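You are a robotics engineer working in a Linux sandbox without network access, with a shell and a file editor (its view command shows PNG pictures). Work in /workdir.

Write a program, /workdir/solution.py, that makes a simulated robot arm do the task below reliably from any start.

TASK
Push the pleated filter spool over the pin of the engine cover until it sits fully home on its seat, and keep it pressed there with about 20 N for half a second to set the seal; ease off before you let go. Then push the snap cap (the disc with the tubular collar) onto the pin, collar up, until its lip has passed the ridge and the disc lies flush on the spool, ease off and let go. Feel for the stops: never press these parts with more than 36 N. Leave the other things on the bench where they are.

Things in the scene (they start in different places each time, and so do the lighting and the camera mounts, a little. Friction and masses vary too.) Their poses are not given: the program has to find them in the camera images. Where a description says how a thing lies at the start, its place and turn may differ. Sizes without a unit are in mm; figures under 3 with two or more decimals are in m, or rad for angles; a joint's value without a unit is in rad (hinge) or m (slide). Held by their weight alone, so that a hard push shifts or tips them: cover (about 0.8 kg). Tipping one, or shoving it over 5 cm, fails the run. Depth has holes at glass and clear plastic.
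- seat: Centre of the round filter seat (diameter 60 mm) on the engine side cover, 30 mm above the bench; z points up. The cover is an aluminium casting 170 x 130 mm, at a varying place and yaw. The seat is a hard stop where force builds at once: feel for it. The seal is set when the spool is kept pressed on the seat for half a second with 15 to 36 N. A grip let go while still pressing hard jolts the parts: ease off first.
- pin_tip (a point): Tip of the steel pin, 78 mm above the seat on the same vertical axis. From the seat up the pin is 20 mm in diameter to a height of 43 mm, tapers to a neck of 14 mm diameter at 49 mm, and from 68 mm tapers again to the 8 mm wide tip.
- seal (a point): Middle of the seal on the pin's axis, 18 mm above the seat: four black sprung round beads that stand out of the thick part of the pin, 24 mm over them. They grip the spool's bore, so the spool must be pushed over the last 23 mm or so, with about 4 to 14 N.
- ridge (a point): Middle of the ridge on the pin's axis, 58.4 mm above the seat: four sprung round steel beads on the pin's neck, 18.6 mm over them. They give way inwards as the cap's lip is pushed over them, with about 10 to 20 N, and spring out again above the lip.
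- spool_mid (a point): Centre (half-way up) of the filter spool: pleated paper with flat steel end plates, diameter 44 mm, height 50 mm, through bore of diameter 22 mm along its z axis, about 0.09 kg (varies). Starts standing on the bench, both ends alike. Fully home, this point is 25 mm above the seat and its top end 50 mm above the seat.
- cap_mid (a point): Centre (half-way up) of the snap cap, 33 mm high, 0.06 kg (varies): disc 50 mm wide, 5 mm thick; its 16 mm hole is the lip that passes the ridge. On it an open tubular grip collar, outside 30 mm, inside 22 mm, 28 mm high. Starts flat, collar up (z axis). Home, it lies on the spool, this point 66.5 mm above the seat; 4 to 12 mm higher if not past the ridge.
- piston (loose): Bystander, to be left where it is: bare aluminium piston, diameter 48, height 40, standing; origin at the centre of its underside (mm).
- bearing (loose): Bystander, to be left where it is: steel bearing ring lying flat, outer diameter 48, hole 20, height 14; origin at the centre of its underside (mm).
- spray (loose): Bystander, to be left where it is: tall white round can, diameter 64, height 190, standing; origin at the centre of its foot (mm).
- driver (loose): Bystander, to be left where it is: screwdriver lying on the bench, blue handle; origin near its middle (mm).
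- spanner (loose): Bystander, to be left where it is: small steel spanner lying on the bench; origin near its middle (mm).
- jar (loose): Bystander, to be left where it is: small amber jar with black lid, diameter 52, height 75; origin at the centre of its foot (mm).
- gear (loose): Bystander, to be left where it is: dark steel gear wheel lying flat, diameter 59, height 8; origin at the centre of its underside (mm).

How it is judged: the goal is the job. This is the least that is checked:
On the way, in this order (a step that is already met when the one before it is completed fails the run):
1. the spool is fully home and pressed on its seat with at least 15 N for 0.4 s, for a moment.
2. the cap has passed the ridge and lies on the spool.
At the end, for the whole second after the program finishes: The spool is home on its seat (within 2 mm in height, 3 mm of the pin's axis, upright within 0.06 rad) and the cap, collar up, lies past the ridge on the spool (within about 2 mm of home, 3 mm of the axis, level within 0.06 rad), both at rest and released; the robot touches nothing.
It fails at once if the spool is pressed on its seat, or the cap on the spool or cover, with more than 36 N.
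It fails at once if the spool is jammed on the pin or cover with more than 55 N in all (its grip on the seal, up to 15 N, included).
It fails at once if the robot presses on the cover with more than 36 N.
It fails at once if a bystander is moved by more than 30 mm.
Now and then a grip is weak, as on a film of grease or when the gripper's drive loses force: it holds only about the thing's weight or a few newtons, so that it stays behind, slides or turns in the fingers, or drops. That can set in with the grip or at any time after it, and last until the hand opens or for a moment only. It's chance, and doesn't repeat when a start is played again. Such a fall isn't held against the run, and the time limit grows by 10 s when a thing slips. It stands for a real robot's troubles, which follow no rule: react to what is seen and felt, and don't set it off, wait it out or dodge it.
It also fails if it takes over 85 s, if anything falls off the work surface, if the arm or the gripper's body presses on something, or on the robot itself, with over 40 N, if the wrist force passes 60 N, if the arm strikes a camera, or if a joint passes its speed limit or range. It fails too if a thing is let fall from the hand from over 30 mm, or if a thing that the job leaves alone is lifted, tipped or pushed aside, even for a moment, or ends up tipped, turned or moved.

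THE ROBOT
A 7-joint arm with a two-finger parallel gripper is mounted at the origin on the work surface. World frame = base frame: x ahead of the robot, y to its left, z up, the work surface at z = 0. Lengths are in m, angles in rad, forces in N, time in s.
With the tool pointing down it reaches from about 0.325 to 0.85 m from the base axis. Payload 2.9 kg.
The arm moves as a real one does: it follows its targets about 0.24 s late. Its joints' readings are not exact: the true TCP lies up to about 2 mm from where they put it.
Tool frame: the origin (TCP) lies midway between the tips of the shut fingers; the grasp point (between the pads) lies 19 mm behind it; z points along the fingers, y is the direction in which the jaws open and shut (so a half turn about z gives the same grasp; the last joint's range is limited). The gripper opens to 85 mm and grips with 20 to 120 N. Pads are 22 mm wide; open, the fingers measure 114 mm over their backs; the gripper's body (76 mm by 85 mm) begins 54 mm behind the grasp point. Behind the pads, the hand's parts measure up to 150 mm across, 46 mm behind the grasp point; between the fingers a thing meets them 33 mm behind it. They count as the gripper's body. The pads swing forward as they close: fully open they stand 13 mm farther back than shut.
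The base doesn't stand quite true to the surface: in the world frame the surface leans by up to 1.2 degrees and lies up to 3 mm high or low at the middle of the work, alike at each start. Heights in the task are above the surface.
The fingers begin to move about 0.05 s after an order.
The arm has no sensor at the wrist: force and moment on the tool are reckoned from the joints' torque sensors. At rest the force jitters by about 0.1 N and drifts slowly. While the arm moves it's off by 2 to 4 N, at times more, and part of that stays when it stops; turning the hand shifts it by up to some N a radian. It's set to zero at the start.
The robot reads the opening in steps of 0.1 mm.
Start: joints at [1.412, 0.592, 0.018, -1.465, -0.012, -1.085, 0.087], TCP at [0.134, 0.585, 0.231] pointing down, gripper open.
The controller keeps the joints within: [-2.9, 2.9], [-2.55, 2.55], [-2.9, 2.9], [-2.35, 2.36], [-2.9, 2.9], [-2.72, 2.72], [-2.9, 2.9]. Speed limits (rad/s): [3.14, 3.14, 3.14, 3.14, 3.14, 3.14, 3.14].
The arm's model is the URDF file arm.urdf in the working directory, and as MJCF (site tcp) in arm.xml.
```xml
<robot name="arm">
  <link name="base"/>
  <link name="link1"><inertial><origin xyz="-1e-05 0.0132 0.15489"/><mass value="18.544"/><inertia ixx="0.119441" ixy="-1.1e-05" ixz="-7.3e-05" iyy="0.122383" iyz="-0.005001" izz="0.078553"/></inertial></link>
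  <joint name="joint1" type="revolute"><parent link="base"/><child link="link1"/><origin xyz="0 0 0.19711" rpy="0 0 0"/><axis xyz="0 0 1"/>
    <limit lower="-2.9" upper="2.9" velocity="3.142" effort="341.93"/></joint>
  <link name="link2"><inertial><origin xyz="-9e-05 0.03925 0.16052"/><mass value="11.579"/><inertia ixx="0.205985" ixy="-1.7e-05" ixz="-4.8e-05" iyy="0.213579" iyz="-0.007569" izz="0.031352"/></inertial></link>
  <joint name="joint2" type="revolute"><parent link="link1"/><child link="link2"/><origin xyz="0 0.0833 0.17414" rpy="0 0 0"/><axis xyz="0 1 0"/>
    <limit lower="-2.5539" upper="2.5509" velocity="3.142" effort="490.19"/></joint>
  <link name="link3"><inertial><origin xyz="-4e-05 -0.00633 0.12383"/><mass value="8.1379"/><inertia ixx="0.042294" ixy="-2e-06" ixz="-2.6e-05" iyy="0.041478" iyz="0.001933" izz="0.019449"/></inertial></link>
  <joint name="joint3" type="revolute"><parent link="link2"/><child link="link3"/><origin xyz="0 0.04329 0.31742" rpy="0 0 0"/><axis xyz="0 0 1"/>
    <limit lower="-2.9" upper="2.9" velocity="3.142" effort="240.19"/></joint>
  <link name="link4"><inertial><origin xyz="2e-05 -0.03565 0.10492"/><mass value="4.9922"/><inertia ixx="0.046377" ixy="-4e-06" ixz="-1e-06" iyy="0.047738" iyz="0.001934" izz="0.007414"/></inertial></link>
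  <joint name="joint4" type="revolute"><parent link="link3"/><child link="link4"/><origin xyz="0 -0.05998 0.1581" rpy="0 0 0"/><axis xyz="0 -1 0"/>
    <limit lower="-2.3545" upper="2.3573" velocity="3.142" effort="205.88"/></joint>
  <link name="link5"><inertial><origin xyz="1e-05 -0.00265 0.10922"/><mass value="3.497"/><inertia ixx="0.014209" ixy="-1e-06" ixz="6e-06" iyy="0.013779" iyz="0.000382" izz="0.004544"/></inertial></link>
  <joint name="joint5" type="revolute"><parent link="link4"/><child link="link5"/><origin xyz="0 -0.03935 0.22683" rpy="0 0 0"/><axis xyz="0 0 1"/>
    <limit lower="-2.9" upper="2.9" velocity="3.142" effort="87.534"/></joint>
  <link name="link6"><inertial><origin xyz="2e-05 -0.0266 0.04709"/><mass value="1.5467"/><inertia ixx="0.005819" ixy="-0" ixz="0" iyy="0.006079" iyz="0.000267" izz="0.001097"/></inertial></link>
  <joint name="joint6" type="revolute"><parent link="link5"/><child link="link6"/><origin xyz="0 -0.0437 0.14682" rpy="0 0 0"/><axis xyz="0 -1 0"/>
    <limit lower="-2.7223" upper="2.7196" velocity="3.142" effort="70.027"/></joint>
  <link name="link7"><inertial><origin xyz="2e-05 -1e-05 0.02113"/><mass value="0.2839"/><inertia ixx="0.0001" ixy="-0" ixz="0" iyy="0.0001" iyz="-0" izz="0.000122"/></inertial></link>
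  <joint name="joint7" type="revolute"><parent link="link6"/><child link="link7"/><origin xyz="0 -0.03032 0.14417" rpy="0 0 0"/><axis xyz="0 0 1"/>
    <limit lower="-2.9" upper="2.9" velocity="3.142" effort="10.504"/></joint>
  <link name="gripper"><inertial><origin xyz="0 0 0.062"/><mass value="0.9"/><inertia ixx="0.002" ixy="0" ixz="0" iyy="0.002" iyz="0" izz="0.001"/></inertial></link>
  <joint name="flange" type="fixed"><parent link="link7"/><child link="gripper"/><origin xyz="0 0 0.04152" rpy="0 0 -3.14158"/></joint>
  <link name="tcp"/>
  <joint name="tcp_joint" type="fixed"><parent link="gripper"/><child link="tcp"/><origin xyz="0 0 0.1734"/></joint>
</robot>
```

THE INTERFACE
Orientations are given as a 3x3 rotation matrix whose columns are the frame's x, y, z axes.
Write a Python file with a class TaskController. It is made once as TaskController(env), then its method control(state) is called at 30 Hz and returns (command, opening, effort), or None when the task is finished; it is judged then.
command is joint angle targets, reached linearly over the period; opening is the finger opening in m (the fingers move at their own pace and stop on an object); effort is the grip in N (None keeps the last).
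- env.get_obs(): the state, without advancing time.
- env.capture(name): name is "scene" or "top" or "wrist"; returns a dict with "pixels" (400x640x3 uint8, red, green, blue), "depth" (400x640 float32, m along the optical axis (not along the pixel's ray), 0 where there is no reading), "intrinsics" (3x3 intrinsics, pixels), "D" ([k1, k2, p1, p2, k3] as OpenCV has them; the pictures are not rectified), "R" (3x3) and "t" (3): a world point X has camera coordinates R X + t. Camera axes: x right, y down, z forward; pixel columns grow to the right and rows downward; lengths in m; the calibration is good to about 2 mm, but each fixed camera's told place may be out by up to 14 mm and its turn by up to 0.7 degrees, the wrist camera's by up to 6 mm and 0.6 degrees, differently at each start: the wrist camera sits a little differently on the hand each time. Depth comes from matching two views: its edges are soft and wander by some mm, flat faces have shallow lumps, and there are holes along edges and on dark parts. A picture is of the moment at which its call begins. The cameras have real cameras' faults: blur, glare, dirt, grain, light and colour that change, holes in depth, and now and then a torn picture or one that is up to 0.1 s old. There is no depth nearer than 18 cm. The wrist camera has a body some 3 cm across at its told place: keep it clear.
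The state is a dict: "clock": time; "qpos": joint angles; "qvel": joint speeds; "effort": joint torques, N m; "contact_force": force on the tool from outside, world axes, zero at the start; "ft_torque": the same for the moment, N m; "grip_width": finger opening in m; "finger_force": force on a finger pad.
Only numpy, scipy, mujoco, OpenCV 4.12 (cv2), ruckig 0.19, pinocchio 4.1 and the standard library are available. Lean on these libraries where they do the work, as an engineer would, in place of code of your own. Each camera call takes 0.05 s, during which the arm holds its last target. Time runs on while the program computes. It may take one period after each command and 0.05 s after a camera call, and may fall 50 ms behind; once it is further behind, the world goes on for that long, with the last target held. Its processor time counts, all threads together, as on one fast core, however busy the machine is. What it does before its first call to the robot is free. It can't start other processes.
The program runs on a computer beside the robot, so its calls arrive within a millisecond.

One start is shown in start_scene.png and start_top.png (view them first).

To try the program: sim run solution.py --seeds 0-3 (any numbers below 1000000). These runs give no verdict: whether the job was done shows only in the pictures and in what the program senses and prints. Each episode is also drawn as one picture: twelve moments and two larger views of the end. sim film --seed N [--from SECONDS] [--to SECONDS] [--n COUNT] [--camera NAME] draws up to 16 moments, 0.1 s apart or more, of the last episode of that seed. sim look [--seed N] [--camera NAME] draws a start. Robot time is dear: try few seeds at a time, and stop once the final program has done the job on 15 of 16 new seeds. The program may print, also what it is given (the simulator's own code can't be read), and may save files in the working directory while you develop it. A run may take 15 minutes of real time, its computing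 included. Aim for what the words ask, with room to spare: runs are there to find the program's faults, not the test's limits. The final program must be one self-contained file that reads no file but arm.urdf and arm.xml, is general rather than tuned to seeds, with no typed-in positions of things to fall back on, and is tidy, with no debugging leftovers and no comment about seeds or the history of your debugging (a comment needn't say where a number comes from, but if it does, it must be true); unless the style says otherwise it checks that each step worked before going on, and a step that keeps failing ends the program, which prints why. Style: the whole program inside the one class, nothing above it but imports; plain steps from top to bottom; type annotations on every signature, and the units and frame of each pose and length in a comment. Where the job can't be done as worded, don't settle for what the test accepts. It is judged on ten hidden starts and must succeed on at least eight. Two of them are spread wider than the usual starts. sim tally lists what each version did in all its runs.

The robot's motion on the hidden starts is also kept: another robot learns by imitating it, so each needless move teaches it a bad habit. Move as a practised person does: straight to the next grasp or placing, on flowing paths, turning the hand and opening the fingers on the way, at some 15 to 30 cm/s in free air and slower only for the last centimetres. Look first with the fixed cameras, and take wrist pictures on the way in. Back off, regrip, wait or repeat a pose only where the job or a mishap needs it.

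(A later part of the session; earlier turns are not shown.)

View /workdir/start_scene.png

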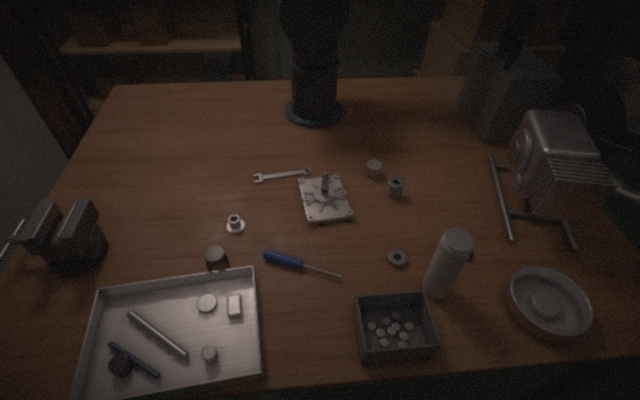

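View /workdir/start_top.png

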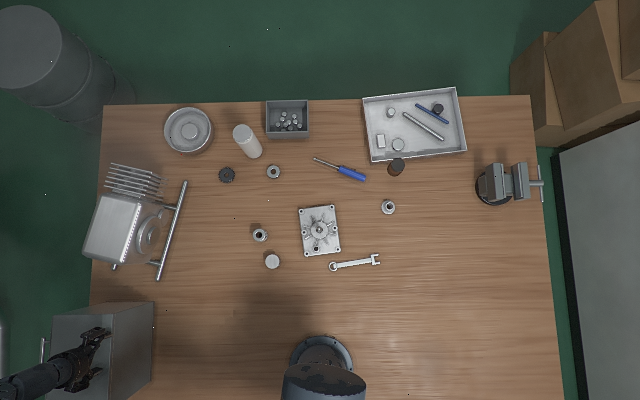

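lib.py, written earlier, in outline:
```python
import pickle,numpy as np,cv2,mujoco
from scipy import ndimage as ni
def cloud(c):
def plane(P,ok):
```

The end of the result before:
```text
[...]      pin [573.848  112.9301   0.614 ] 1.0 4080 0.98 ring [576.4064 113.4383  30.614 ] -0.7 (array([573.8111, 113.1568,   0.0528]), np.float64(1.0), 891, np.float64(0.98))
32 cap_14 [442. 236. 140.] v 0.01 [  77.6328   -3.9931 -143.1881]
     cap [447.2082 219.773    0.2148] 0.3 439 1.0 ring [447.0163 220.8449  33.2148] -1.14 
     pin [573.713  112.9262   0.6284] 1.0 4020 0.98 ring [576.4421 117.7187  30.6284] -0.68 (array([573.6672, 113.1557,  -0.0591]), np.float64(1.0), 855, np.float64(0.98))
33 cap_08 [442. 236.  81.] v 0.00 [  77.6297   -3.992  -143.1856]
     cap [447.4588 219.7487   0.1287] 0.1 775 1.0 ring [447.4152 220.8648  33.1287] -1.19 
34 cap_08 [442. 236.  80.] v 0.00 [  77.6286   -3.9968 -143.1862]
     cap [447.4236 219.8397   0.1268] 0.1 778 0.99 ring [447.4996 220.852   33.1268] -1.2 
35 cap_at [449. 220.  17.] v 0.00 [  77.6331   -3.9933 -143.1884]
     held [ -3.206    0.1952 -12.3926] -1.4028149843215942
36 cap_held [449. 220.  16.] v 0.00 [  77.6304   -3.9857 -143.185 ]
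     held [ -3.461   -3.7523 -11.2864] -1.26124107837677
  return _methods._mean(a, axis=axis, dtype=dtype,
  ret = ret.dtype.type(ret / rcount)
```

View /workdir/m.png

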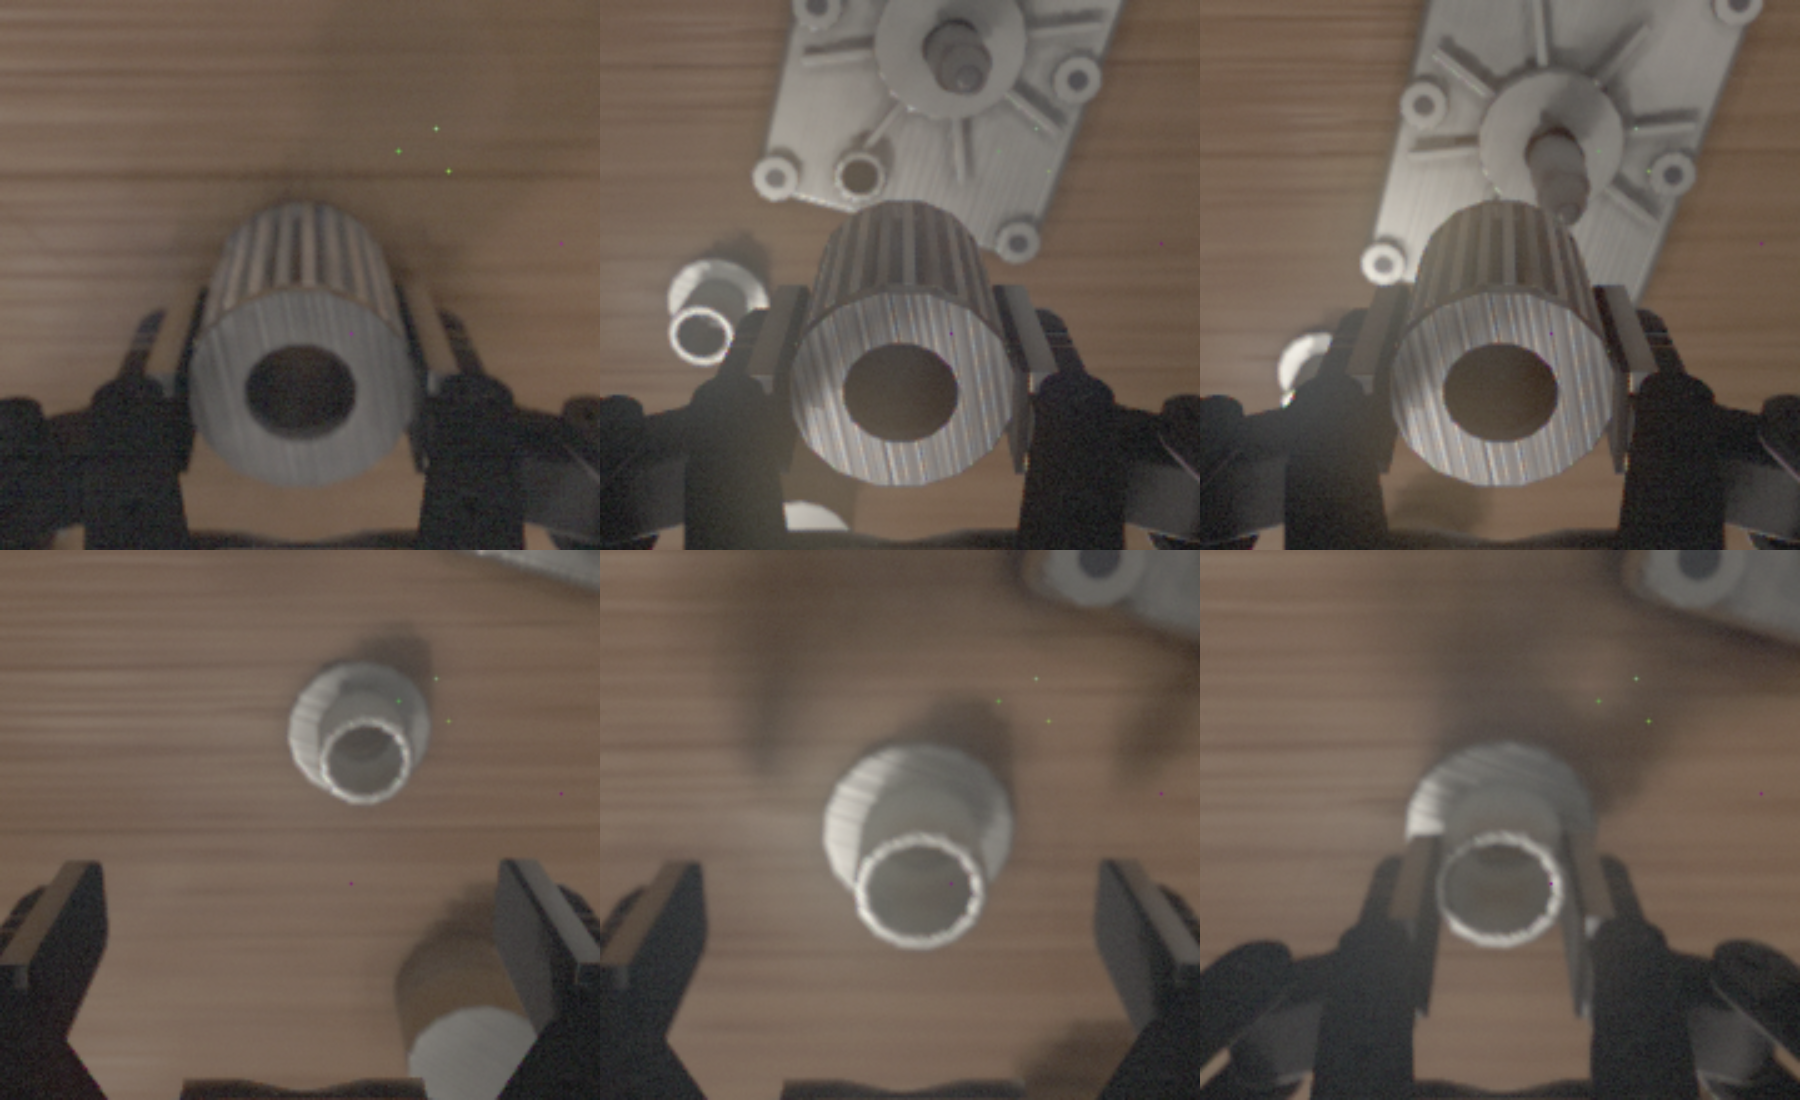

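```bash
cd /workdir; cat > solution.py <<'E'
from collections.abc import Callable, Generator
from types import SimpleNamespace
from typing import Any

import cv2
import mujoco
import numpy as np
import ruckig
from scipy import ndimage, optimize
from scipy.spatial.transform import Rotation


class TaskController:
    """Presses the filter spool onto the cover's pin, then snaps the cap on.

    Units are m, rad, N and s. Unless a comment says otherwise, places are in the bench
    frame: the world frame leant so that z is the height above the work surface.
    A pose is the TCP's [x, y, z, yaw, pitch, roll]; all angles zero is the hand pointing
    down with its camera towards +x. An outline is the (radius, height) polyline of a
    round thing, in m from the centre of its underside.
    Steps are generators that yield once per control period. A step that went wrong
    raises RuntimeError.
    """

    Step = Generator[None, None, Any]

    PERIOD = 1 / 30  # s
    SPEED = 0.27  # m/s in free air
    GRIP = 70.0  # N
    TRIES = 5  # per part
    SEAT = 0.030  # m above the bench
    TIP = 0.108  # m above the bench

    # Outlines of the pin on its seat, from the bench up: bare, and with the spool home.
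    BARE_PIN = np.array([(0, 108), (4, 108), (7, 98), (7, 79), (10, 73), (10, 30), (30, 30), (30, 26)]) / 1e3
    LOADED_PIN = np.array([(0, 108), (4, 108), (7, 98), (7, 80), (22, 80), (22, 30), (30, 30), (30, 26)]) / 1e3
    # A relief is a thing's height in m in the top camera's blurred depth, in 5 mm rings about its axis.
    PIN_RELIEF = np.array([90, 75, 48, 33, 30, 29, 25]) / 1e3

    def __init__(self, env: Any) -> None:
        self.env = env
        self.model = mujoco.MjModel.from_xml_path("arm.xml")
        self.data = mujoco.MjData(self.model)
        # Lengths in m. width: where it is gripped; rim: radii of the edges of its top face;
        # hold: fingertips above its underside; home: its underside above the bench when fitted;
        # creep: how far above home the push is guided by force; pin: what it is put onto.
        self.spool = SimpleNamespace(
            name="spool", height=0.050, width=0.044, rim=(0.011, 0.0215), hold=0.019,
            home=self.SEAT, creep=0.003, pin=self.BARE_PIN,
            outline=np.array([(11, 0), (11, 50), (22, 50), (22, 0), (11, 0)]) / 1e3,
            relief=np.array([12, 20, 42, 44, 21, 2, 0]) / 1e3)
        self.cap = SimpleNamespace(
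            name="cap", height=0.033, width=0.030, rim=(0.011, 0.0145), hold=0.014,
            home=self.SEAT + 0.050, creep=0.013, pin=self.LOADED_PIN,
            outline=np.array([(8, 0), (8, 5), (11, 5), (11, 33), (15, 33), (15, 5), (25, 5), (25, 0), (8, 0)]) / 1e3,
            relief=np.array([4, 12, 19, 11, 4, 1, 0]) / 1e3)
        self.lean = np.eye(3)  # rotation, world from bench
        self.origin = np.zeros(3)  # m, world: the bench frame's origin
        self.obstacles = np.zeros((0, 3))  # m: tops of everything that stands on the bench
        self.pin = np.zeros(3)  # m: the bench under the pin's axis
        self.level = 0.0  # m: the bench's height as the wrist camera sees it
        self.in_hand = np.zeros(3)  # m, tool frame: centre of the held part's underside
        self.rim_in_hand = np.zeros(3)  # m, tool frame: where its top rim was seen on gripping
        self.pose = np.zeros(6)  # commanded pose
        self.opening = 0.085  # m, commanded
        self.state = env.get_obs()
        self.joints = np.array(self.state["qpos"])  # rad, commanded
        self.steps = self.job()

    def control(self, state: dict[str, Any]) -> tuple[np.ndarray, float, float] | None:
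        self.state = state
        try:
            next(self.steps)
        except StopIteration:
            return None
        except RuntimeError as reason:
            print(f"Stopped: {reason}")
            return None
        self.joints = self.solve_joints(self.pose)
        return self.joints, self.opening, self.GRIP

    # ------------------------------------------------------------------ the job

    def job(self) -> Step:
        self.survey()
        for part in (self.spool, self.cap):
            yield from self.pick(part)
            yield from self.carry(part)
            yield from self.push_home(part)
            yield from self.let_go(part)
        yield from self.follow(self.smooth([self.pose, self.pose + [0, 0, 0.07, 0, 0, 0]]))
        yield from self.wait(0.3)
        print(self.locate(self.look(), self.cap.outline, self.pin + [0, 0, self.cap.home], 0.004), self.pin)

    def survey(self) -> None:
        """Finds the bench, the pin, the parts and the obstacles with the fixed cameras."""
        _, _, other_plane = self.view_from("scene")
        picture, points, plane = self.view_from("top")
        slope = (plane[:2] + other_plane[:2]) / 2
        self.lean = Rotation.from_rotvec([slope[1], -slope[0], 0]).as_matrix()
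        self.pin = self.match_relief(picture, points, plane, self.PIN_RELIEF)[0]
        self.origin = np.array([0, 0, -slope @ self.pin[:2]])
        for part in (self.spool, self.cap):
            part.candidates = self.match_relief(picture, points, plane, part.relief)
            part.place = part.candidates.pop(0)  # m: centre of its underside
        position, turn = self.tool()
        self.pose = np.r_[position, Rotation.from_matrix(turn * [1, -1, -1]).as_euler("ZYX")]

        # The highest point of each 1 cm cell, without the robot: its foot and what is above its fingertips.
        points[..., 2] = cv2.medianBlur(points[..., 2].astype(np.float32), 3)
        tops = points[(picture["depth"] > 0) & (points[..., 2] > 0.010) & (points[..., 2] < position[2] + 0.025)]
        radius = np.linalg.norm(tops[:, :2], axis=1)
        tops = tops[(radius > 0.2) & (radius < 1.0)]
        tops = tops[np.argsort(-tops[:, 2])]
        cells = np.round(tops[:, :2] / 0.01) @ [1000, 1]
        tops = tops[np.unique(cells, return_index=True)[1]]
        self.obstacles = np.vstack([tops, self.pin + [0, 0, self.TIP]])
        print(f"Seen from above: pin {self.pin[:2].round(3)}, spool {self.spool.place[:2].round(3)}, "
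              f"cap {self.cap.place[:2].round(3)}")

    def pick(self, part: SimpleNamespace) -> Step:
        """Reaches for the standing part, correcting by wrist pictures on the way, and grips it."""
        opening = part.width + 0.026
        others = np.linalg.norm(self.obstacles[:, :2] - part.place[:2], axis=1) > 0.032
        self.obstacles = self.obstacles[others]
        goal = np.r_[part.place + [0, 0, part.hold - self.level / 2], 0, 0, 0]
        goal[3] = self.free_yaw(goal, opening)
        guess = part.place.copy()
        seen: list[np.ndarray] = []

        def watch(left: float) -> np.ndarray | None:
            self.opening = opening
            if self.tool()[0][2] > part.place[2] + part.height + 0.035:
                self.sight(seen, self.look(), part.outline, guess)
            if len(seen) < 2:
                return None
            part.place = np.median(seen[-3:], axis=0)
            return part.place + [0, 0, part.hold - self.level / 2] - goal[:3]

        hover = part.place[2] + part.height + 0.07
        yield from self.follow(self.route(goal, hover, opening, 0.0), watch, hover - goal[2] - 0.015)
        yield from self.settle(0.003)
        yield from self.grip(part)

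    def grip(self, part: SimpleNamespace) -> Step:
        """Closes the fingers on the part and measures where it sits between them."""
        picture = self.look()
        before = self.find_rim(picture, part, part.place + [0, 0, part.height], np.eye(3), 0.004)
        self.opening = 0.0
        for _ in range(30):
            yield
            if self.state["finger_force"] > 10:
                break
        yield from self.wait(0.1)
        self.check_grip(part)
        picture = self.look()
        position, turn = picture["tool"]
        after = self.find_rim(picture, part, before, np.eye(3), 0.010)
        # The fingers centre the part. The wrist camera's own error stays in this offset, and so
        # cancels against the same error in the place of the pin.
        self.in_hand = (part.place + after - before - position) @ turn
        self.rim_in_hand = (after - position) @ turn
        print(f"{part.name} gripped: {self.state['grip_width'] * 1e3:.1f} mm wide, "
              f"at {(self.in_hand * 1e3).round(1)} mm in the hand")

    def carry(self, part: SimpleNamespace) -> Step:
        """Brings the held part to just over the pin's tip, correcting by wrist pictures on the way."""
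        hang = self.in_hand[2]  # m of the part below the fingertips
        goal = np.r_[self.pin + [0, 0, part.home + hang], 0, 0, 0]
        goal[3] = self.free_yaw(goal, part.width + 0.026)
        above = np.array([0, 0, self.TIP + 0.007]) - self.hand_turn(goal) @ self.in_hand
        goal[:3] = self.pin + above
        guess = self.pin.copy()
        seen: list[np.ndarray] = []

        def watch(left: float) -> np.ndarray | None:
            self.check_grip(part)
            picture = self.look()
            position, turn = picture["tool"]
            rim = self.find_rim(picture, part, position + turn @ self.rim_in_hand, turn, 0.004)
            print('   rim', (((rim - position) @ turn - self.rim_in_hand) * 1e3).round(1))
            self.sight(seen, picture, part.pin, guess)
            if len(seen) < 2:
                return None
            self.pin = np.median(seen[-3:], axis=0)
            return self.pin + above - goal[:3]

        yield from self.follow(self.route(goal, goal[2] + 0.03, part.width, hang), watch, 0.012)
        yield from self.settle(0.002, axes=2)

    def push_home(self, part: SimpleNamespace) -> Step:
        """Slides the part down the pin, feels for its stop, presses on it and eases off."""
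        home = self.pin[2] + part.home + self.in_hand[2]  # m: the TCP's height with the part home
        forces, heights = [], []  # N on the tool, m of the TCP above home
        zero = self.force()
        speed = 0.0  # m/s downwards
        drag = 0.0  # N
        held = 0.0  # s
        for _ in range(round(15 / self.PERIOD)):
            self.check_grip(part)
            forces.append(self.force())
            heights.append(self.tool()[0][2] - home)
            if heights[-1] > self.TIP - part.home - 0.008:
                zero = np.mean(forces, axis=0)
            push = (np.mean(forces[-2:], axis=0) - zero)[2]
            if part is self.spool and 0.003 < heights[-1] < 0.010:
                drag += 0.3 * (push - drag)
            target = 21 + 0.6 * np.clip(drag, 0, 14) if part is self.spool else 25
            to_creep = self.pose[2] - home - part.creep
            limit = np.clip(4 * to_creep + 0.005, 0.005, 0.035)
            gain = 0.00018 if to_creep < 0 else 0.002
            speed = min(speed + 0.25 * self.PERIOD, limit, gain * (target - push))
            self.pose[2] -= speed * self.PERIOD
            still = len(heights) > 6 and abs(heights[-6] - heights[-1]) < 0.0002
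            held = held + self.PERIOD if push > target - 3 and still else 0.0
            if held > (0.6 if part is self.spool else 0.15):
                break
            if heights[-1] < -0.007:
                raise RuntimeError("slid")
            yield
        print(f"{part.name} pressed with {push:.1f} N (drag {drag:.1f} N), {heights[-1] * 1e3:.1f} mm from the expected stop")
        for _ in range(60):
            push = (self.force() - zero)[2]
            if push < 6:
                break
            self.pose[2] += 0.005 * self.PERIOD
            yield

    def let_go(self, part: SimpleNamespace) -> Step:
        self.opening = part.width + 0.022
        for _ in range(20):
            yield
            if self.state["grip_width"] > part.width + 0.008:
                break

    def check_grip(self, part: SimpleNamespace) -> None:
        if abs(self.state["grip_width"] - part.width + 0.002) > 0.004:
            raise RuntimeError(f"the {part.name} is not between the fingers")

    # ------------------------------------------------------------------ seeing

    def view_from(self, name: str) -> tuple[dict[str, Any], np.ndarray, np.ndarray]:
        """A fixed camera's picture, its pixels' points (m, world x and y, height above the bench)
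        and the bench's plane as it sees it (world z = plane @ [x, y, 1], m)."""
        pictures = [self.env.capture(name) for _ in range(3 if name == "top" else 1)]
        depths = np.array([picture["depth"] for picture in pictures])
        picture = dict(pictures[0], depth=depths.sum(0) / np.maximum((depths > 0).sum(0), 1))
        step = 1 if name == "top" else 3
        points = self.unproject(picture, np.s_[0:400:step, 0:640:step])
        x, y, z = points.reshape(-1, 3)[::5].T
        near = (abs(z) < 0.04) & (x > 0.25) & (x < 0.8) & (abs(y) < 0.4)
        terms, z = np.c_[x, y, np.ones_like(x)][near], z[near]
        plane = np.array([0, 0, np.median(z)])
        for band in (0.015, 0.008, 0.005, 0.004):
            flat = abs(z - terms @ plane) < band
            plane = np.linalg.lstsq(terms[flat], z[flat], rcond=None)[0]
        points[..., 2] -= points[..., :2] @ plane[:2] + plane[2]
        return picture, points, plane

    def match_relief(self, picture: dict[str, Any], points: np.ndarray, plane: np.ndarray,
                     relief: np.ndarray) -> list[np.ndarray]:
        """The three places (m) within reach where the top view is most like the relief, best first."""
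        x, y = np.mgrid[0.15:0.9:0.002, -0.6:0.6:0.002]
        grid = np.dstack([x, y, plane[0] * x + plane[1] * y + plane[2] + 0.8 * relief.max()])
        pixels = self.project(picture, grid).astype(np.float32)
        valid = (picture["depth"] > 0).astype(np.float32)
        heights = cv2.remap(points[..., 2].astype(np.float32) * valid, pixels, None, cv2.INTER_LINEAR)
        valid = cv2.remap(valid, pixels, None, cv2.INTER_LINEAR)
        heights /= np.maximum(valid, 1e-3)
        radius = np.hypot(*np.mgrid[-16:17, -16:17]) * 0.002
        disc = (radius < 0.033).astype(np.float32)
        shape = np.interp(radius, (np.arange(len(relief)) + 0.5) * 0.005, relief).astype(np.float32) * disc
        # Squared difference over the pixels that have depth, as a share of the relief's own square.
        expected = cv2.filter2D(valid, -1, shape**2)
        misfit = expected - 2 * cv2.filter2D(heights * valid, -1, shape) + cv2.filter2D(heights**2 * valid, -1, disc)
        misfit /= np.maximum(expected, 1e-9)
        misfit[(expected < 0.3 * (shape**2).sum()) | (np.hypot(x, y) < 0.28) | (np.hypot(x, y) > 0.87)] = np.inf
        places = []
        for _ in range(3):
            best = np.unravel_index(misfit.argmin(), misfit.shape)
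            print('   relief', x[best].round(3), y[best].round(3), misfit[best].round(3))
            places.append(np.array([x[best], y[best], 0.0]))
            misfit[np.hypot(x - x[best], y - y[best]) < 0.04] = np.inf
        return places

    def look(self) -> dict[str, Any]:
        """A wrist picture, with R and t for the bench frame and the tool's place when it was taken."""
        self.state = self.env.get_obs()
        picture = self.env.capture("wrist")
        return dict(picture, R=picture["R"] @ self.lean, t=picture["t"] + picture["R"] @ self.origin, tool=self.tool())

    def sight(self, seen: list[np.ndarray], picture: dict[str, Any], outline: np.ndarray, guess: np.ndarray) -> None:
        """Adds the upright thing's place (m) to those seen, if the picture shows it near the guess (m)."""
        place = self.locate(picture, outline, seen[-1] if seen else guess, 0.016 if seen else 0.036)
        if place is not None:
            seen.append(place)

    def locate(self, picture: dict[str, Any], outline: np.ndarray, guess: np.ndarray, reach: float) -> np.ndarray | None:
        """Fits an upright outline to the wrist camera's depth within reach (m) of the guess (m).
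        Returns the centre of its underside (m), or None if it isn't seen there."""
        wide, tall = outline.max(axis=0)
        ends = self.project(picture, guess + np.array([[0, 0, 0], [0, 0, tall]]))
        if (ends < 30).any() or (ends > [610, 370]).any():
            return None
        bench = self.unproject(picture, np.s_[0:400:8, 0:640:8]).reshape(-1, 3)
        bench = bench[(abs(bench[:, 2]) < 0.014) & (np.linalg.norm(bench[:, :2] - guess[:2], axis=1) < 0.16)]
        if len(bench) < 50:
            return None
        base = guess[2] - self.level
        level = np.median(bench[:, 2])
        base += level
        low, high = np.maximum(ends.min(axis=0) - 70, 0).astype(int), np.minimum(ends.max(axis=0) + 70, [640, 400]).astype(int)
        points = self.unproject(picture, np.s_[low[1]:high[1], low[0]:high[0]]).reshape(-1, 3)
        points = points[(np.linalg.norm(points[:, :2] - guess[:2], axis=1) < wide + reach)
                        & (points[:, 2] > base + max(0.018, outline[:, 1].min())) & (points[:, 2] < base + tall + 0.006)]
        if len(points) < 100:
            return None
        few = points[::len(points) // 100]
        shifts = np.mgrid[-reach:reach + 1e-6:0.004, -reach:reach + 1e-6:0.004, 0:1].reshape(3, -1).T
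        tried = np.r_[guess[:2], base] + shifts
        place = tried[np.exp(-(self.gap(few - tried[:, None], outline) / 0.003) ** 2).sum(axis=1).argmax()]
        points = points[np.linalg.norm(points[:, :2] - place[:2], axis=1) < wide + 0.003]
        if len(points) < 100:
            return None
        points = points[::len(points) // 500 + 1]
        fit = optimize.least_squares(lambda centre: self.gap(points - centre, outline), place,
                                     loss="cauchy", f_scale=0.001, x_scale=0.001, max_nfev=12)
        print('   locate %.2f' % self.state['clock'], (picture['tool'][0] * 1e3).round(), (fit.x * 1e3).round(1), len(points), np.mean(fit.fun < 0.002).round(2), round(level * 1e3, 1))
        if np.mean(fit.fun < 0.002) < 0.75 or abs(fit.x[2] - base) > 0.004:
            return None
        self.level = level
        return fit.x

    @staticmethod
    def gap(points: np.ndarray, outline: np.ndarray) -> np.ndarray:
        """Distances (m) of points (m, in the thing's own frame) from its surface."""
        radius = np.hypot(points[..., 0], points[..., 1])[..., None] - outline[:-1, 0]
        height = points[..., 2:] - outline[:-1, 1]
        wide, tall = np.diff(outline, axis=0).T
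        along = np.clip((radius * wide + height * tall) / (wide**2 + tall**2), 0, 1)
        return np.sqrt(((radius - along * wide) ** 2 + (height - along * tall) ** 2).min(axis=-1))

    def find_rim(self, picture: dict[str, Any], part: SimpleNamespace, guess: np.ndarray,
                 turn: np.ndarray, reach: float) -> np.ndarray:
        """Centre (m) of the part's top face, from its two round edges in the colour picture. It is
        sought within reach (m) of the guess (m), in the x-y plane of the rotation turn."""
        grey = cv2.GaussianBlur(np.sqrt(cv2.cvtColor(picture["pixels"], cv2.COLOR_RGB2GRAY), dtype=np.float32), (0, 0), 0.8)
        angles = np.linspace(0, 2 * np.pi, 40, endpoint=False)
        circle = np.c_[np.cos(angles), np.sin(angles)] @ turn[:, :2].T
        # For each edge, a circle on the face and one beside it.
        inner, outer = part.rim
        circles = np.array([inner + 0.0007, inner - 0.0007, outer - 0.0007, outer + 0.0007])[:, None, None] * circle
        for span, step in ((reach, 0.001), (0.001, 0.00025)):
            tried = guess + np.mgrid[-span:span + 1e-6:step, -span:span + 1e-6:step].reshape(2, -1).T @ turn[:, :2].T
            pixels = self.project(picture, tried[:, None] + circles.reshape(-1, 3)).astype(np.float32)
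            shades = cv2.remap(grey, pixels, None, cv2.INTER_LINEAR).reshape(-1, 2, 2, len(angles))
            contrast = np.sqrt(abs(shades[:, :, 0] - shades[:, :, 1]) + 0.05).mean(axis=(1, 2))
            guess = tried[contrast.argmax()]
        return guess

    @staticmethod
    def project(picture: dict[str, Any], points: np.ndarray) -> np.ndarray:
        """Pixels (column, row) of points (m, in the frame of the picture's R and t), for a lens without distortion."""
        rays = (points @ picture["R"].T + picture["t"]) @ picture["intrinsics"].T
        return rays[..., :2] / rays[..., 2:]

    @staticmethod
    def unproject(picture: dict[str, Any], window: tuple[slice, slice]) -> np.ndarray:
        """Points (m, in the frame of the picture's R and t) of a window of pixels. Holes lie at the camera."""
        pixels = np.dstack(np.mgrid[window][::-1]).astype(np.float32)
        rays = cv2.undistortPoints(pixels.reshape(-1, 1, 2), picture["intrinsics"], np.array(picture["D"]))
        depth = picture["depth"][window][..., None]
        return (np.dstack([rays.reshape(pixels.shape) * depth, depth]) - picture["t"]) @ picture["R"]

    # ------------------------------------------------------------------ planning

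    def hand_gaps(self, poses: np.ndarray, opening: float, hang: float, tops: np.ndarray) -> tuple[np.ndarray, np.ndarray]:
        """For each pose, block of the downward hand and obstacle top (m): the level distance (m) between
        them and the block's height (m) over the top. A held part hangs (m) below the fingertips."""
        # Tool frame, m: centre in x, half sizes in x and y, underside behind the TCP.
        blocks = np.array([
            (0, 0.025 if hang else 0.012, 0.025, -hang),  # held part
            (0, 0.012, opening / 2 + 0.015, 0),  # fingers
            (0, 0.020, opening / 2 + 0.035, 0.030),  # links
            (0, 0.043, 0.050, 0.070),  # body
            (0.060, 0.038, 0.025, 0.120),  # camera
        ])[:, :, None]
        x, y, z = np.moveaxis(tops - poses[:, None, None, :3], -1, 0)
        cos, sin = np.cos(poses[:, 3, None, None]), np.sin(poses[:, 3, None, None])
        ahead = np.maximum(abs(cos * x + sin * y - blocks[:, 0]) - blocks[:, 1], 0)
        aside = np.maximum(abs(cos * y - sin * x) - blocks[:, 2], 0)
        return np.hypot(ahead, aside), blocks[:, 3] - z

    def free_yaw(self, goal: np.ndarray, opening: float) -> float:
        """The yaw that keeps the hand at the goal pose clear of its neighbours with the least turn of the wrist."""
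        distance = np.linalg.norm(self.obstacles[:, :2] - goal[:2], axis=1)
        tops = self.obstacles[(distance > 0.032) & (distance < 0.16)]
        bearing = np.arctan2(goal[1], goal[0])
        twist = self.pose[3] - np.arctan2(self.pose[1], self.pose[0])
        poses = np.tile(goal, (41, 1))
        poses[:, 3] = bearing + np.linspace(-2, 2, 41)
        beside, over = self.hand_gaps(poses, opening, 0.0, tops)
        room = np.hypot(beside, np.maximum(1.5 * over, 0)).min(axis=(1, 2), initial=0.022)
        twists = poses[:, 3] - bearing
        return poses[np.argmax(room - 0.003 * abs(twists - twist) - 0.001 * abs(twists)), 3]

    def route(self, goal: np.ndarray, hover: float, opening: float, hang: float) -> np.ndarray:
        """Poses up from here, over whatever is in the way, and down to the goal pose from the height hover (m)."""
        share = np.linspace(0, 1, 25)
        poses = self.pose + share[:, None] * (goal - self.pose)
        poses[:, 3:] = self.pose[3:] + np.clip(share / 0.75, 0, 1)[:, None] * (goal - self.pose)[3:]
        radius = np.linalg.norm(poses[:, :2], axis=1, keepdims=True)
        poses[:, :2] *= np.maximum(radius, min(0.42, radius[0, 0], radius[-1, 0])) / radius
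        low, high = poses[:, :2].min(axis=0) - 0.13, poses[:, :2].max(axis=0) + 0.13
        tops = self.obstacles[((self.obstacles[:, :2] > low) & (self.obstacles[:, :2] < high)).all(axis=1)]
        beside, over = self.hand_gaps(poses, opening, hang, tops)
        floor = poses[:, 2] + np.where(beside < 0.022, 0.025 - over, -1).max(axis=(1, 2), initial=-1)
        floor[0] = max(floor[0], self.pose[2] + 0.035)
        floor[-1] = max(floor[-1], hover)
        # A taut line over the floor.
        for first in range(len(share) - 1):
            floor[first + 1] = floor[first] + ((floor[first + 1:] - floor[first]) / np.arange(1, len(share) - first)).max()
        poses[:, 2] = floor
        return self.smooth([self.pose, *poses, goal])

    @staticmethod
    def lengths(poses: np.ndarray) -> np.ndarray:
        """Distance (m) along a list of poses, a turn of 1 rad counting as 0.15 m."""
        steps = np.linalg.norm(np.diff(poses, axis=0) * [1, 1, 1, 0.15, 0.15, 0.15], axis=1)
        return np.r_[0, np.cumsum(steps + 1e-9)]

    def smooth(self, corners: list[np.ndarray]) -> np.ndarray:
        """Closely spaced poses along the corner poses, the corners rounded and the ends kept."""
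        lengths = self.lengths(np.array(corners))
        marks = np.linspace(0, lengths[-1], int(lengths[-1] / 0.002) + 2)
        poses = np.array([np.interp(marks, lengths, column) for column in np.transpose(corners)]).T
        padded = np.pad(poses, ((40, 40), (0, 0)), mode="reflect", reflect_type="odd")
        return ndimage.gaussian_filter1d(padded, 9, axis=0)[40:-40]

    # ------------------------------------------------------------------ moving

    def follow(self, path: np.ndarray, watch: Callable[[float], np.ndarray | None] | None = None, gate: float = 0.0) -> Step:
        """Runs along the path's poses. Over the last stretch, watch(m left) is asked now and then for a
        shift (m) of the path; until it has given one, the hand keeps gate (m) short of the end."""
        lengths = self.lengths(path)
        end = lengths[-1]
        # Four degrees of freedom: the distance along the path and the shift.
        generator, motion, trajectory = ruckig.Ruckig(4), ruckig.InputParameter(4), ruckig.Trajectory(4)
        motion.synchronization = ruckig.Synchronization.No
        motion.max_velocity = [self.SPEED, 0.08, 0.08, 0.08]
        motion.max_acceleration = [0.6, 0.4, 0.4, 0.4]
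        motion.max_jerk = [4.0] * 4
        motion.target_position = [max(end - gate, 0), 0, 0, 0]
        clock = self.env.get_obs()["clock"]
        sure = watch is None
        next_look, give_up = clock, clock + end / self.SPEED + 2.5
        while True:
            left = end - motion.current_position[0]
            if watch and left < gate + 0.22 and (left > 0.004 or not sure) and self.state["clock"] >= next_look:
                next_look = self.state["clock"] + 0.17
                shift = watch(left)
                if shift is not None:
                    sure = True
                    motion.target_position = [end, *shift]
            now = self.env.get_obs()["clock"] + self.PERIOD
            if not sure and now > give_up:
                raise RuntimeError("the wrist camera does not show what the hand is going to")
            generator.calculate(motion, trajectory)
            elapsed, clock = min(now - clock, 0.12), now
            position, motion.current_velocity, motion.current_acceleration = trajectory.at_time(elapsed)
            motion.current_position = position
            self.pose = np.array([np.interp(position[0], lengths, column) for column in path.T])
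            self.pose[:3] += position[1:]
            yield
            if sure and trajectory.duration <= elapsed:
                return

    def settle(self, tolerance: float, axes: int = 3) -> Step:
        """Lets the arm come within tolerance (m) of its commanded place, in x and y or in all three axes."""
        for _ in range(30):
            if np.linalg.norm((self.tool()[0] - self.pose[:3])[:axes]) < tolerance:
                return
            yield

    def wait(self, duration: float) -> Step:
        for _ in range(round(duration / self.PERIOD)):
            yield

    def force(self) -> np.ndarray:
        """Force (N) on the tool."""
        return self.state["contact_force"] @ self.lean

    def tool(self, joints: np.ndarray | None = None) -> tuple[np.ndarray, np.ndarray]:
        """The TCP's place (m) and rotation at the given joint angles, or at the measured ones."""
        self.data.qpos[:] = self.state["qpos"] if joints is None else joints
        mujoco.mj_kinematics(self.model, self.data)
        site = self.data.site("tcp")
        return (site.xpos - self.origin) @ self.lean, self.lean.T @ site.xmat.reshape(3, 3)

    @staticmethod
    def hand_turn(pose: np.ndarray) -> np.ndarray:
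        """The tool's rotation at a pose."""
        return Rotation.from_euler("ZYX", pose[3:]).as_matrix() * [1, -1, -1]

    def solve_joints(self, pose: np.ndarray) -> np.ndarray:
        """Joint angles for a pose, next to the last ones; the spare freedom keeps the elbow upright."""
        joints, goal_turn = self.joints.copy(), self.hand_turn(pose)
        jacobian = np.zeros((6, 7))
        elbow = np.array([0, 0, -0.05 * joints[2], 0, 0, 0, 0])
        for pull in (elbow, np.zeros(7), np.zeros(7)):
            position, turn = self.tool(joints)
            mujoco.mj_comPos(self.model, self.data)
            mujoco.mj_jacSite(self.model, self.data, jacobian[:3], jacobian[3:], self.data.site("tcp").id)
            error = np.r_[self.lean @ (pose[:3] - position), self.lean @ Rotation.from_matrix(goal_turn @ turn.T).as_rotvec()]
            joints += pull + jacobian.T @ np.linalg.solve(jacobian @ jacobian.T + 1e-5 * np.eye(6), error - jacobian @ pull)
        return joints
E
cat > wrap.txt <<'E'


import pickle, os, time, sys
_Base = TaskController
class TaskController(_Base):
    def __init__(self, env):
        self.log=[]; self.npic=0; self.dir=f'/workdir/data/run_{os.getpid()}'; self.pics=[]
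        super().__init__(env)
    def look(self):
        p=super().look(); self.pics.append((self.state['clock'],self.tag(),p)); return p
    def tag(self):
        g=self.steps; n=[]
        while g is not None and hasattr(g,'gi_code'): n.append(g.gi_code.co_name); g=g.gi_yieldfrom
        return '/'.join(n[1:])
    def control(self, s):
        t0=time.process_time()
        try: r=super().control(s)
        except Exception:
            import traceback; traceback.print_exc(); r=None
        self.log.append(dict(s,cmd=self.pose.copy(),tcp=self.tool(s['qpos'])[0],tag=self.tag(),cpu=time.process_time()-t0,q=self.joints.copy()))
        if len(self.log)%30==0 or r is None:
            os.makedirs(self.dir,exist_ok=True)
            pickle.dump(dict(log=self.log[(len(self.log)-1)//30*30:],pics=self.pics,lean=self.lean,origin=self.origin),open(f'{self.dir}/{len(self.log):05d}.pkl','wb')); self.pics=[]
        if len(self.log)==1: print(self.dir)
        return r
E
cat >> lib.py <<'E'
import glob
def load(n):
    L=[];P=[]
    for f in sorted(glob.glob(f'data/run_{n}/*.pkl')):
        d=pickle.load(open(f,'rb'));L+=d['log'];P+=d['pics']
    return L,P
E
cat > pl.py <<'E'
from lib import *
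import sys
L,P=load(sys.argv[1])
if len(sys.argv)>2: L=[l for l in L if float(sys.argv[2])<=l['clock']<=float(sys.argv[3])]
g=lambda k:np.array([l[k] for l in L]);t=g('clock')
cmd=g('cmd')[:,:3];tcp=g('tcp')
dl=np.array([np.interp(t-.22,t,cmd[:,k]) for k in range(3)]).T
plot(t,[('z',np.c_[tcp[:,2],cmd[:,2]]*1e3),('speed',np.linalg.norm(np.gradient(tcp,t,axis=0),axis=1)),('err mm',np.clip((tcp-dl)*1e3,-4,4)),('F',g('contact_force')),('M',g('ft_torque')),('grip, cpu',np.c_[g('grip_width')*1e3,g('finger_force'),np.minimum(g('cpu')*1e3,120)])],Hh=210)
last=None
for l in L:
    if l['tag']!=last: print('%.2f'%l['clock'],l['tag'],end='; ');last=l['tag']
E
cat > off.py <<'E'
from lib import *
import time,sys
from solution import TaskController
class Env:
    def __init__(s,d): s.d=d;s.k=0
    def get_obs(s): return s.d['s']
    def capture(s,n): s.k+=1;return s.d[n][s.k%len(s.d[n])]
for i in range(8):
    c=TaskController(Env(pickle.load(open(f'data/s{i}.pkl','rb'))));t=time.process_time();c.survey();print(time.process_time()-t,len(c.obstacles))
    t=time.process_time()
    for p in (c.spool,c.cap):
        g=np.r_[p.place+[0,0,p.hold],0,0,0];g[3]=c.free_yaw(g,p.width+.026);r=c.route(g,.12,.07,0);print(g,r[:,2].max(),time.process_time()-t)
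E
python off.py
```

```text
   relief 0.48 0.008 0.014
   relief 0.326 0.108 0.263
   relief 0.804 0.096 0.283
   relief 0.606 -0.108 0.053
   relief 0.326 0.112 0.113
   relief 0.776 -0.234 0.262
   relief 0.556 0.242 0.089
   relief 0.734 0.084 0.204
   relief 0.768 -0.298 0.223
Seen from above: pin [0.48  0.008], spool [ 0.606 -0.108], cap [0.556 0.242]
0.21380204000000003 2338
[ 0.606  -0.108   0.019  -0.1764  0.      0.    ] 0.2740083172660199 0.006403439999999927
[0.556  0.242  0.014  0.4105 0.     0.    ] 0.2747257778008015 0.0096135799999999
   relief 0.564 0.128 0.026
   relief 0.33 0.19 0.204
   relief 0.786 0.068 0.275
   relief 0.526 -0.218 0.071
   relief 0.33 0.194 0.197
   relief 0.762 -0.212 0.316
   relief 0.442 0.236 0.085
   relief 0.714 0.154 0.251
   relief 0.754 -0.274 0.257
Seen from above: pin [0.564 0.128], spool [ 0.526 -0.218], cap [0.442 0.236]
0.20335616 2381
[ 0.526  -0.218   0.019  -0.3929  0.      0.    ] 0.2772691363007877 0.005213100000000193
[0.442  0.236  0.014  0.4904 0.     0.    ] 0.2778545412564316 0.008539850000000015
   relief 0.58 0.038 0.024
   relief 0.38 0.156 0.284
   relief 0.542 0.052 0.291
   relief 0.512 0.29 0.051
   relief 0.38 0.16 0.083
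   relief 0.782 -0.23 0.307
   relief 0.65 -0.182 0.085
   relief 0.72 0.14 0.182
   relief 0.774 -0.296 0.251
Seen from above: pin [0.58  0.038], spool [0.512 0.29 ], cap [ 0.65  -0.182]
0.19734132000000004 2319
[0.512  0.29   0.019  0.5154 0.     0.    ] 0.27882361114690624 0.003531340000000105
[ 0.65  -0.182  0.014 -0.573  0.     0.   ] 0.27815010221744724 0.008318690000000073
   relief 0.55 0.04 0.018
   relief 0.388 0.116 0.252
   relief 0.494 0.05 0.304
   relief 0.472 -0.234 0.033
   relief 0.388 0.118 0.145
   relief 0.776 -0.24 0.319
   relief 0.4 0.318 0.089
   relief 0.674 0.146 0.235
   relief 0.766 -0.304 0.33
Seen from above: pin [0.55 0.04], spool [ 0.472 -0.234], cap [0.4   0.318]
0.20671496999999994 2427
[ 0.472  -0.234   0.019  -0.4603  0.      0.    ] 0.28333325924817254 0.003174200000000127
[0.4    0.318  0.014  0.6717 0.     0.    ] 0.2842831592799469 0.005502870000000382
   relief 0.536 -0.032 0.02
   relief 0.79 0.098 0.243
   relief 0.392 0.15 0.262
   relief 0.562 -0.25 0.076
   relief 0.394 0.156 0.109
   relief 0.496 0.028 0.31
   relief 0.55 0.306 0.123
   relief 0.732 0.12 0.177
   relief 0.754 -0.298 0.29
Seen from above: pin [ 0.536 -0.032], spool [ 0.562 -0.25 ], cap [0.55  0.306]
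0.19651925000000015 2451
[ 0.562  -0.25    0.019  -0.4186  0.      0.    ] 0.2759041964324665 0.004358199999999979
[0.55   0.306  0.014  0.5077 0.     0.    ] 0.2777573779536294 0.007589620000000075
   relief 0.634 0.11 0.035
   relief 0.384 0.154 0.258
   relief 0.582 0.134 0.265
   relief 0.466 -0.176 0.052
   relief 0.386 0.158 0.115
   relief 0.766 -0.232 0.28
   relief 0.522 0.346 0.135
   relief 0.652 0.228 0.324
   relief 0.376 -0.208 0.38
Seen from above: pin [0.634 0.11 ], spool [ 0.466 -0.176], cap [0.522 0.346]
0.22326135999999996 2342
[ 0.466  -0.176   0.019  -0.3611  0.      0.    ] 0.2813198820775716 0.0032074999999998077
[0.522  0.346  0.014  0.5853 0.     0.    ] 0.2824880703916759 0.006731719999999886
   relief 0.606 0.074 0.019
   relief 0.404 0.11 0.245
   relief 0.552 0.098 0.268
   relief 0.63 0.224 0.075
   relief 0.404 0.116 0.132
   relief 0.772 -0.236 0.283
   relief 0.448 -0.22 0.086
   relief 0.58 0.286 0.249
   relief 0.766 -0.3 0.341
Seen from above: pin [0.606 0.074], spool [0.63  0.224], cap [ 0.448 -0.22 ]
0.2145396500000003 2353
[0.63   0.224  0.019  0.9416 0.     0.    ] 0.28621390815535086 0.005037909999999979
[ 0.448  -0.22    0.014  -0.4565  0.      0.    ] 0.28534162571486793 0.008140099999999872
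   relief 0.54 0.12 0.026
   relief 0.33 0.136 0.259
   relief 0.486 0.146 0.276
   relief 0.442 -0.316 0.049
   relief 0.33 0.14 0.123
   relief 0.772 -0.232 0.294
   relief 0.486 0.37 0.15
   relief 0.698 0.102 0.204
   relief 0.66 0.302 0.302
Seen from above: pin [0.54 0.12], spool [ 0.442 -0.316], cap [0.486 0.37 ]
0.22384000999999998 2450
[ 0.442  -0.316   0.019  -0.6207  0.      0.    ] 0.2811843696214248 0.0028776000000001467
[0.486  0.37   0.014  0.6507 0.     0.    ] 0.28206226649496285 0.0055402999999998315
```

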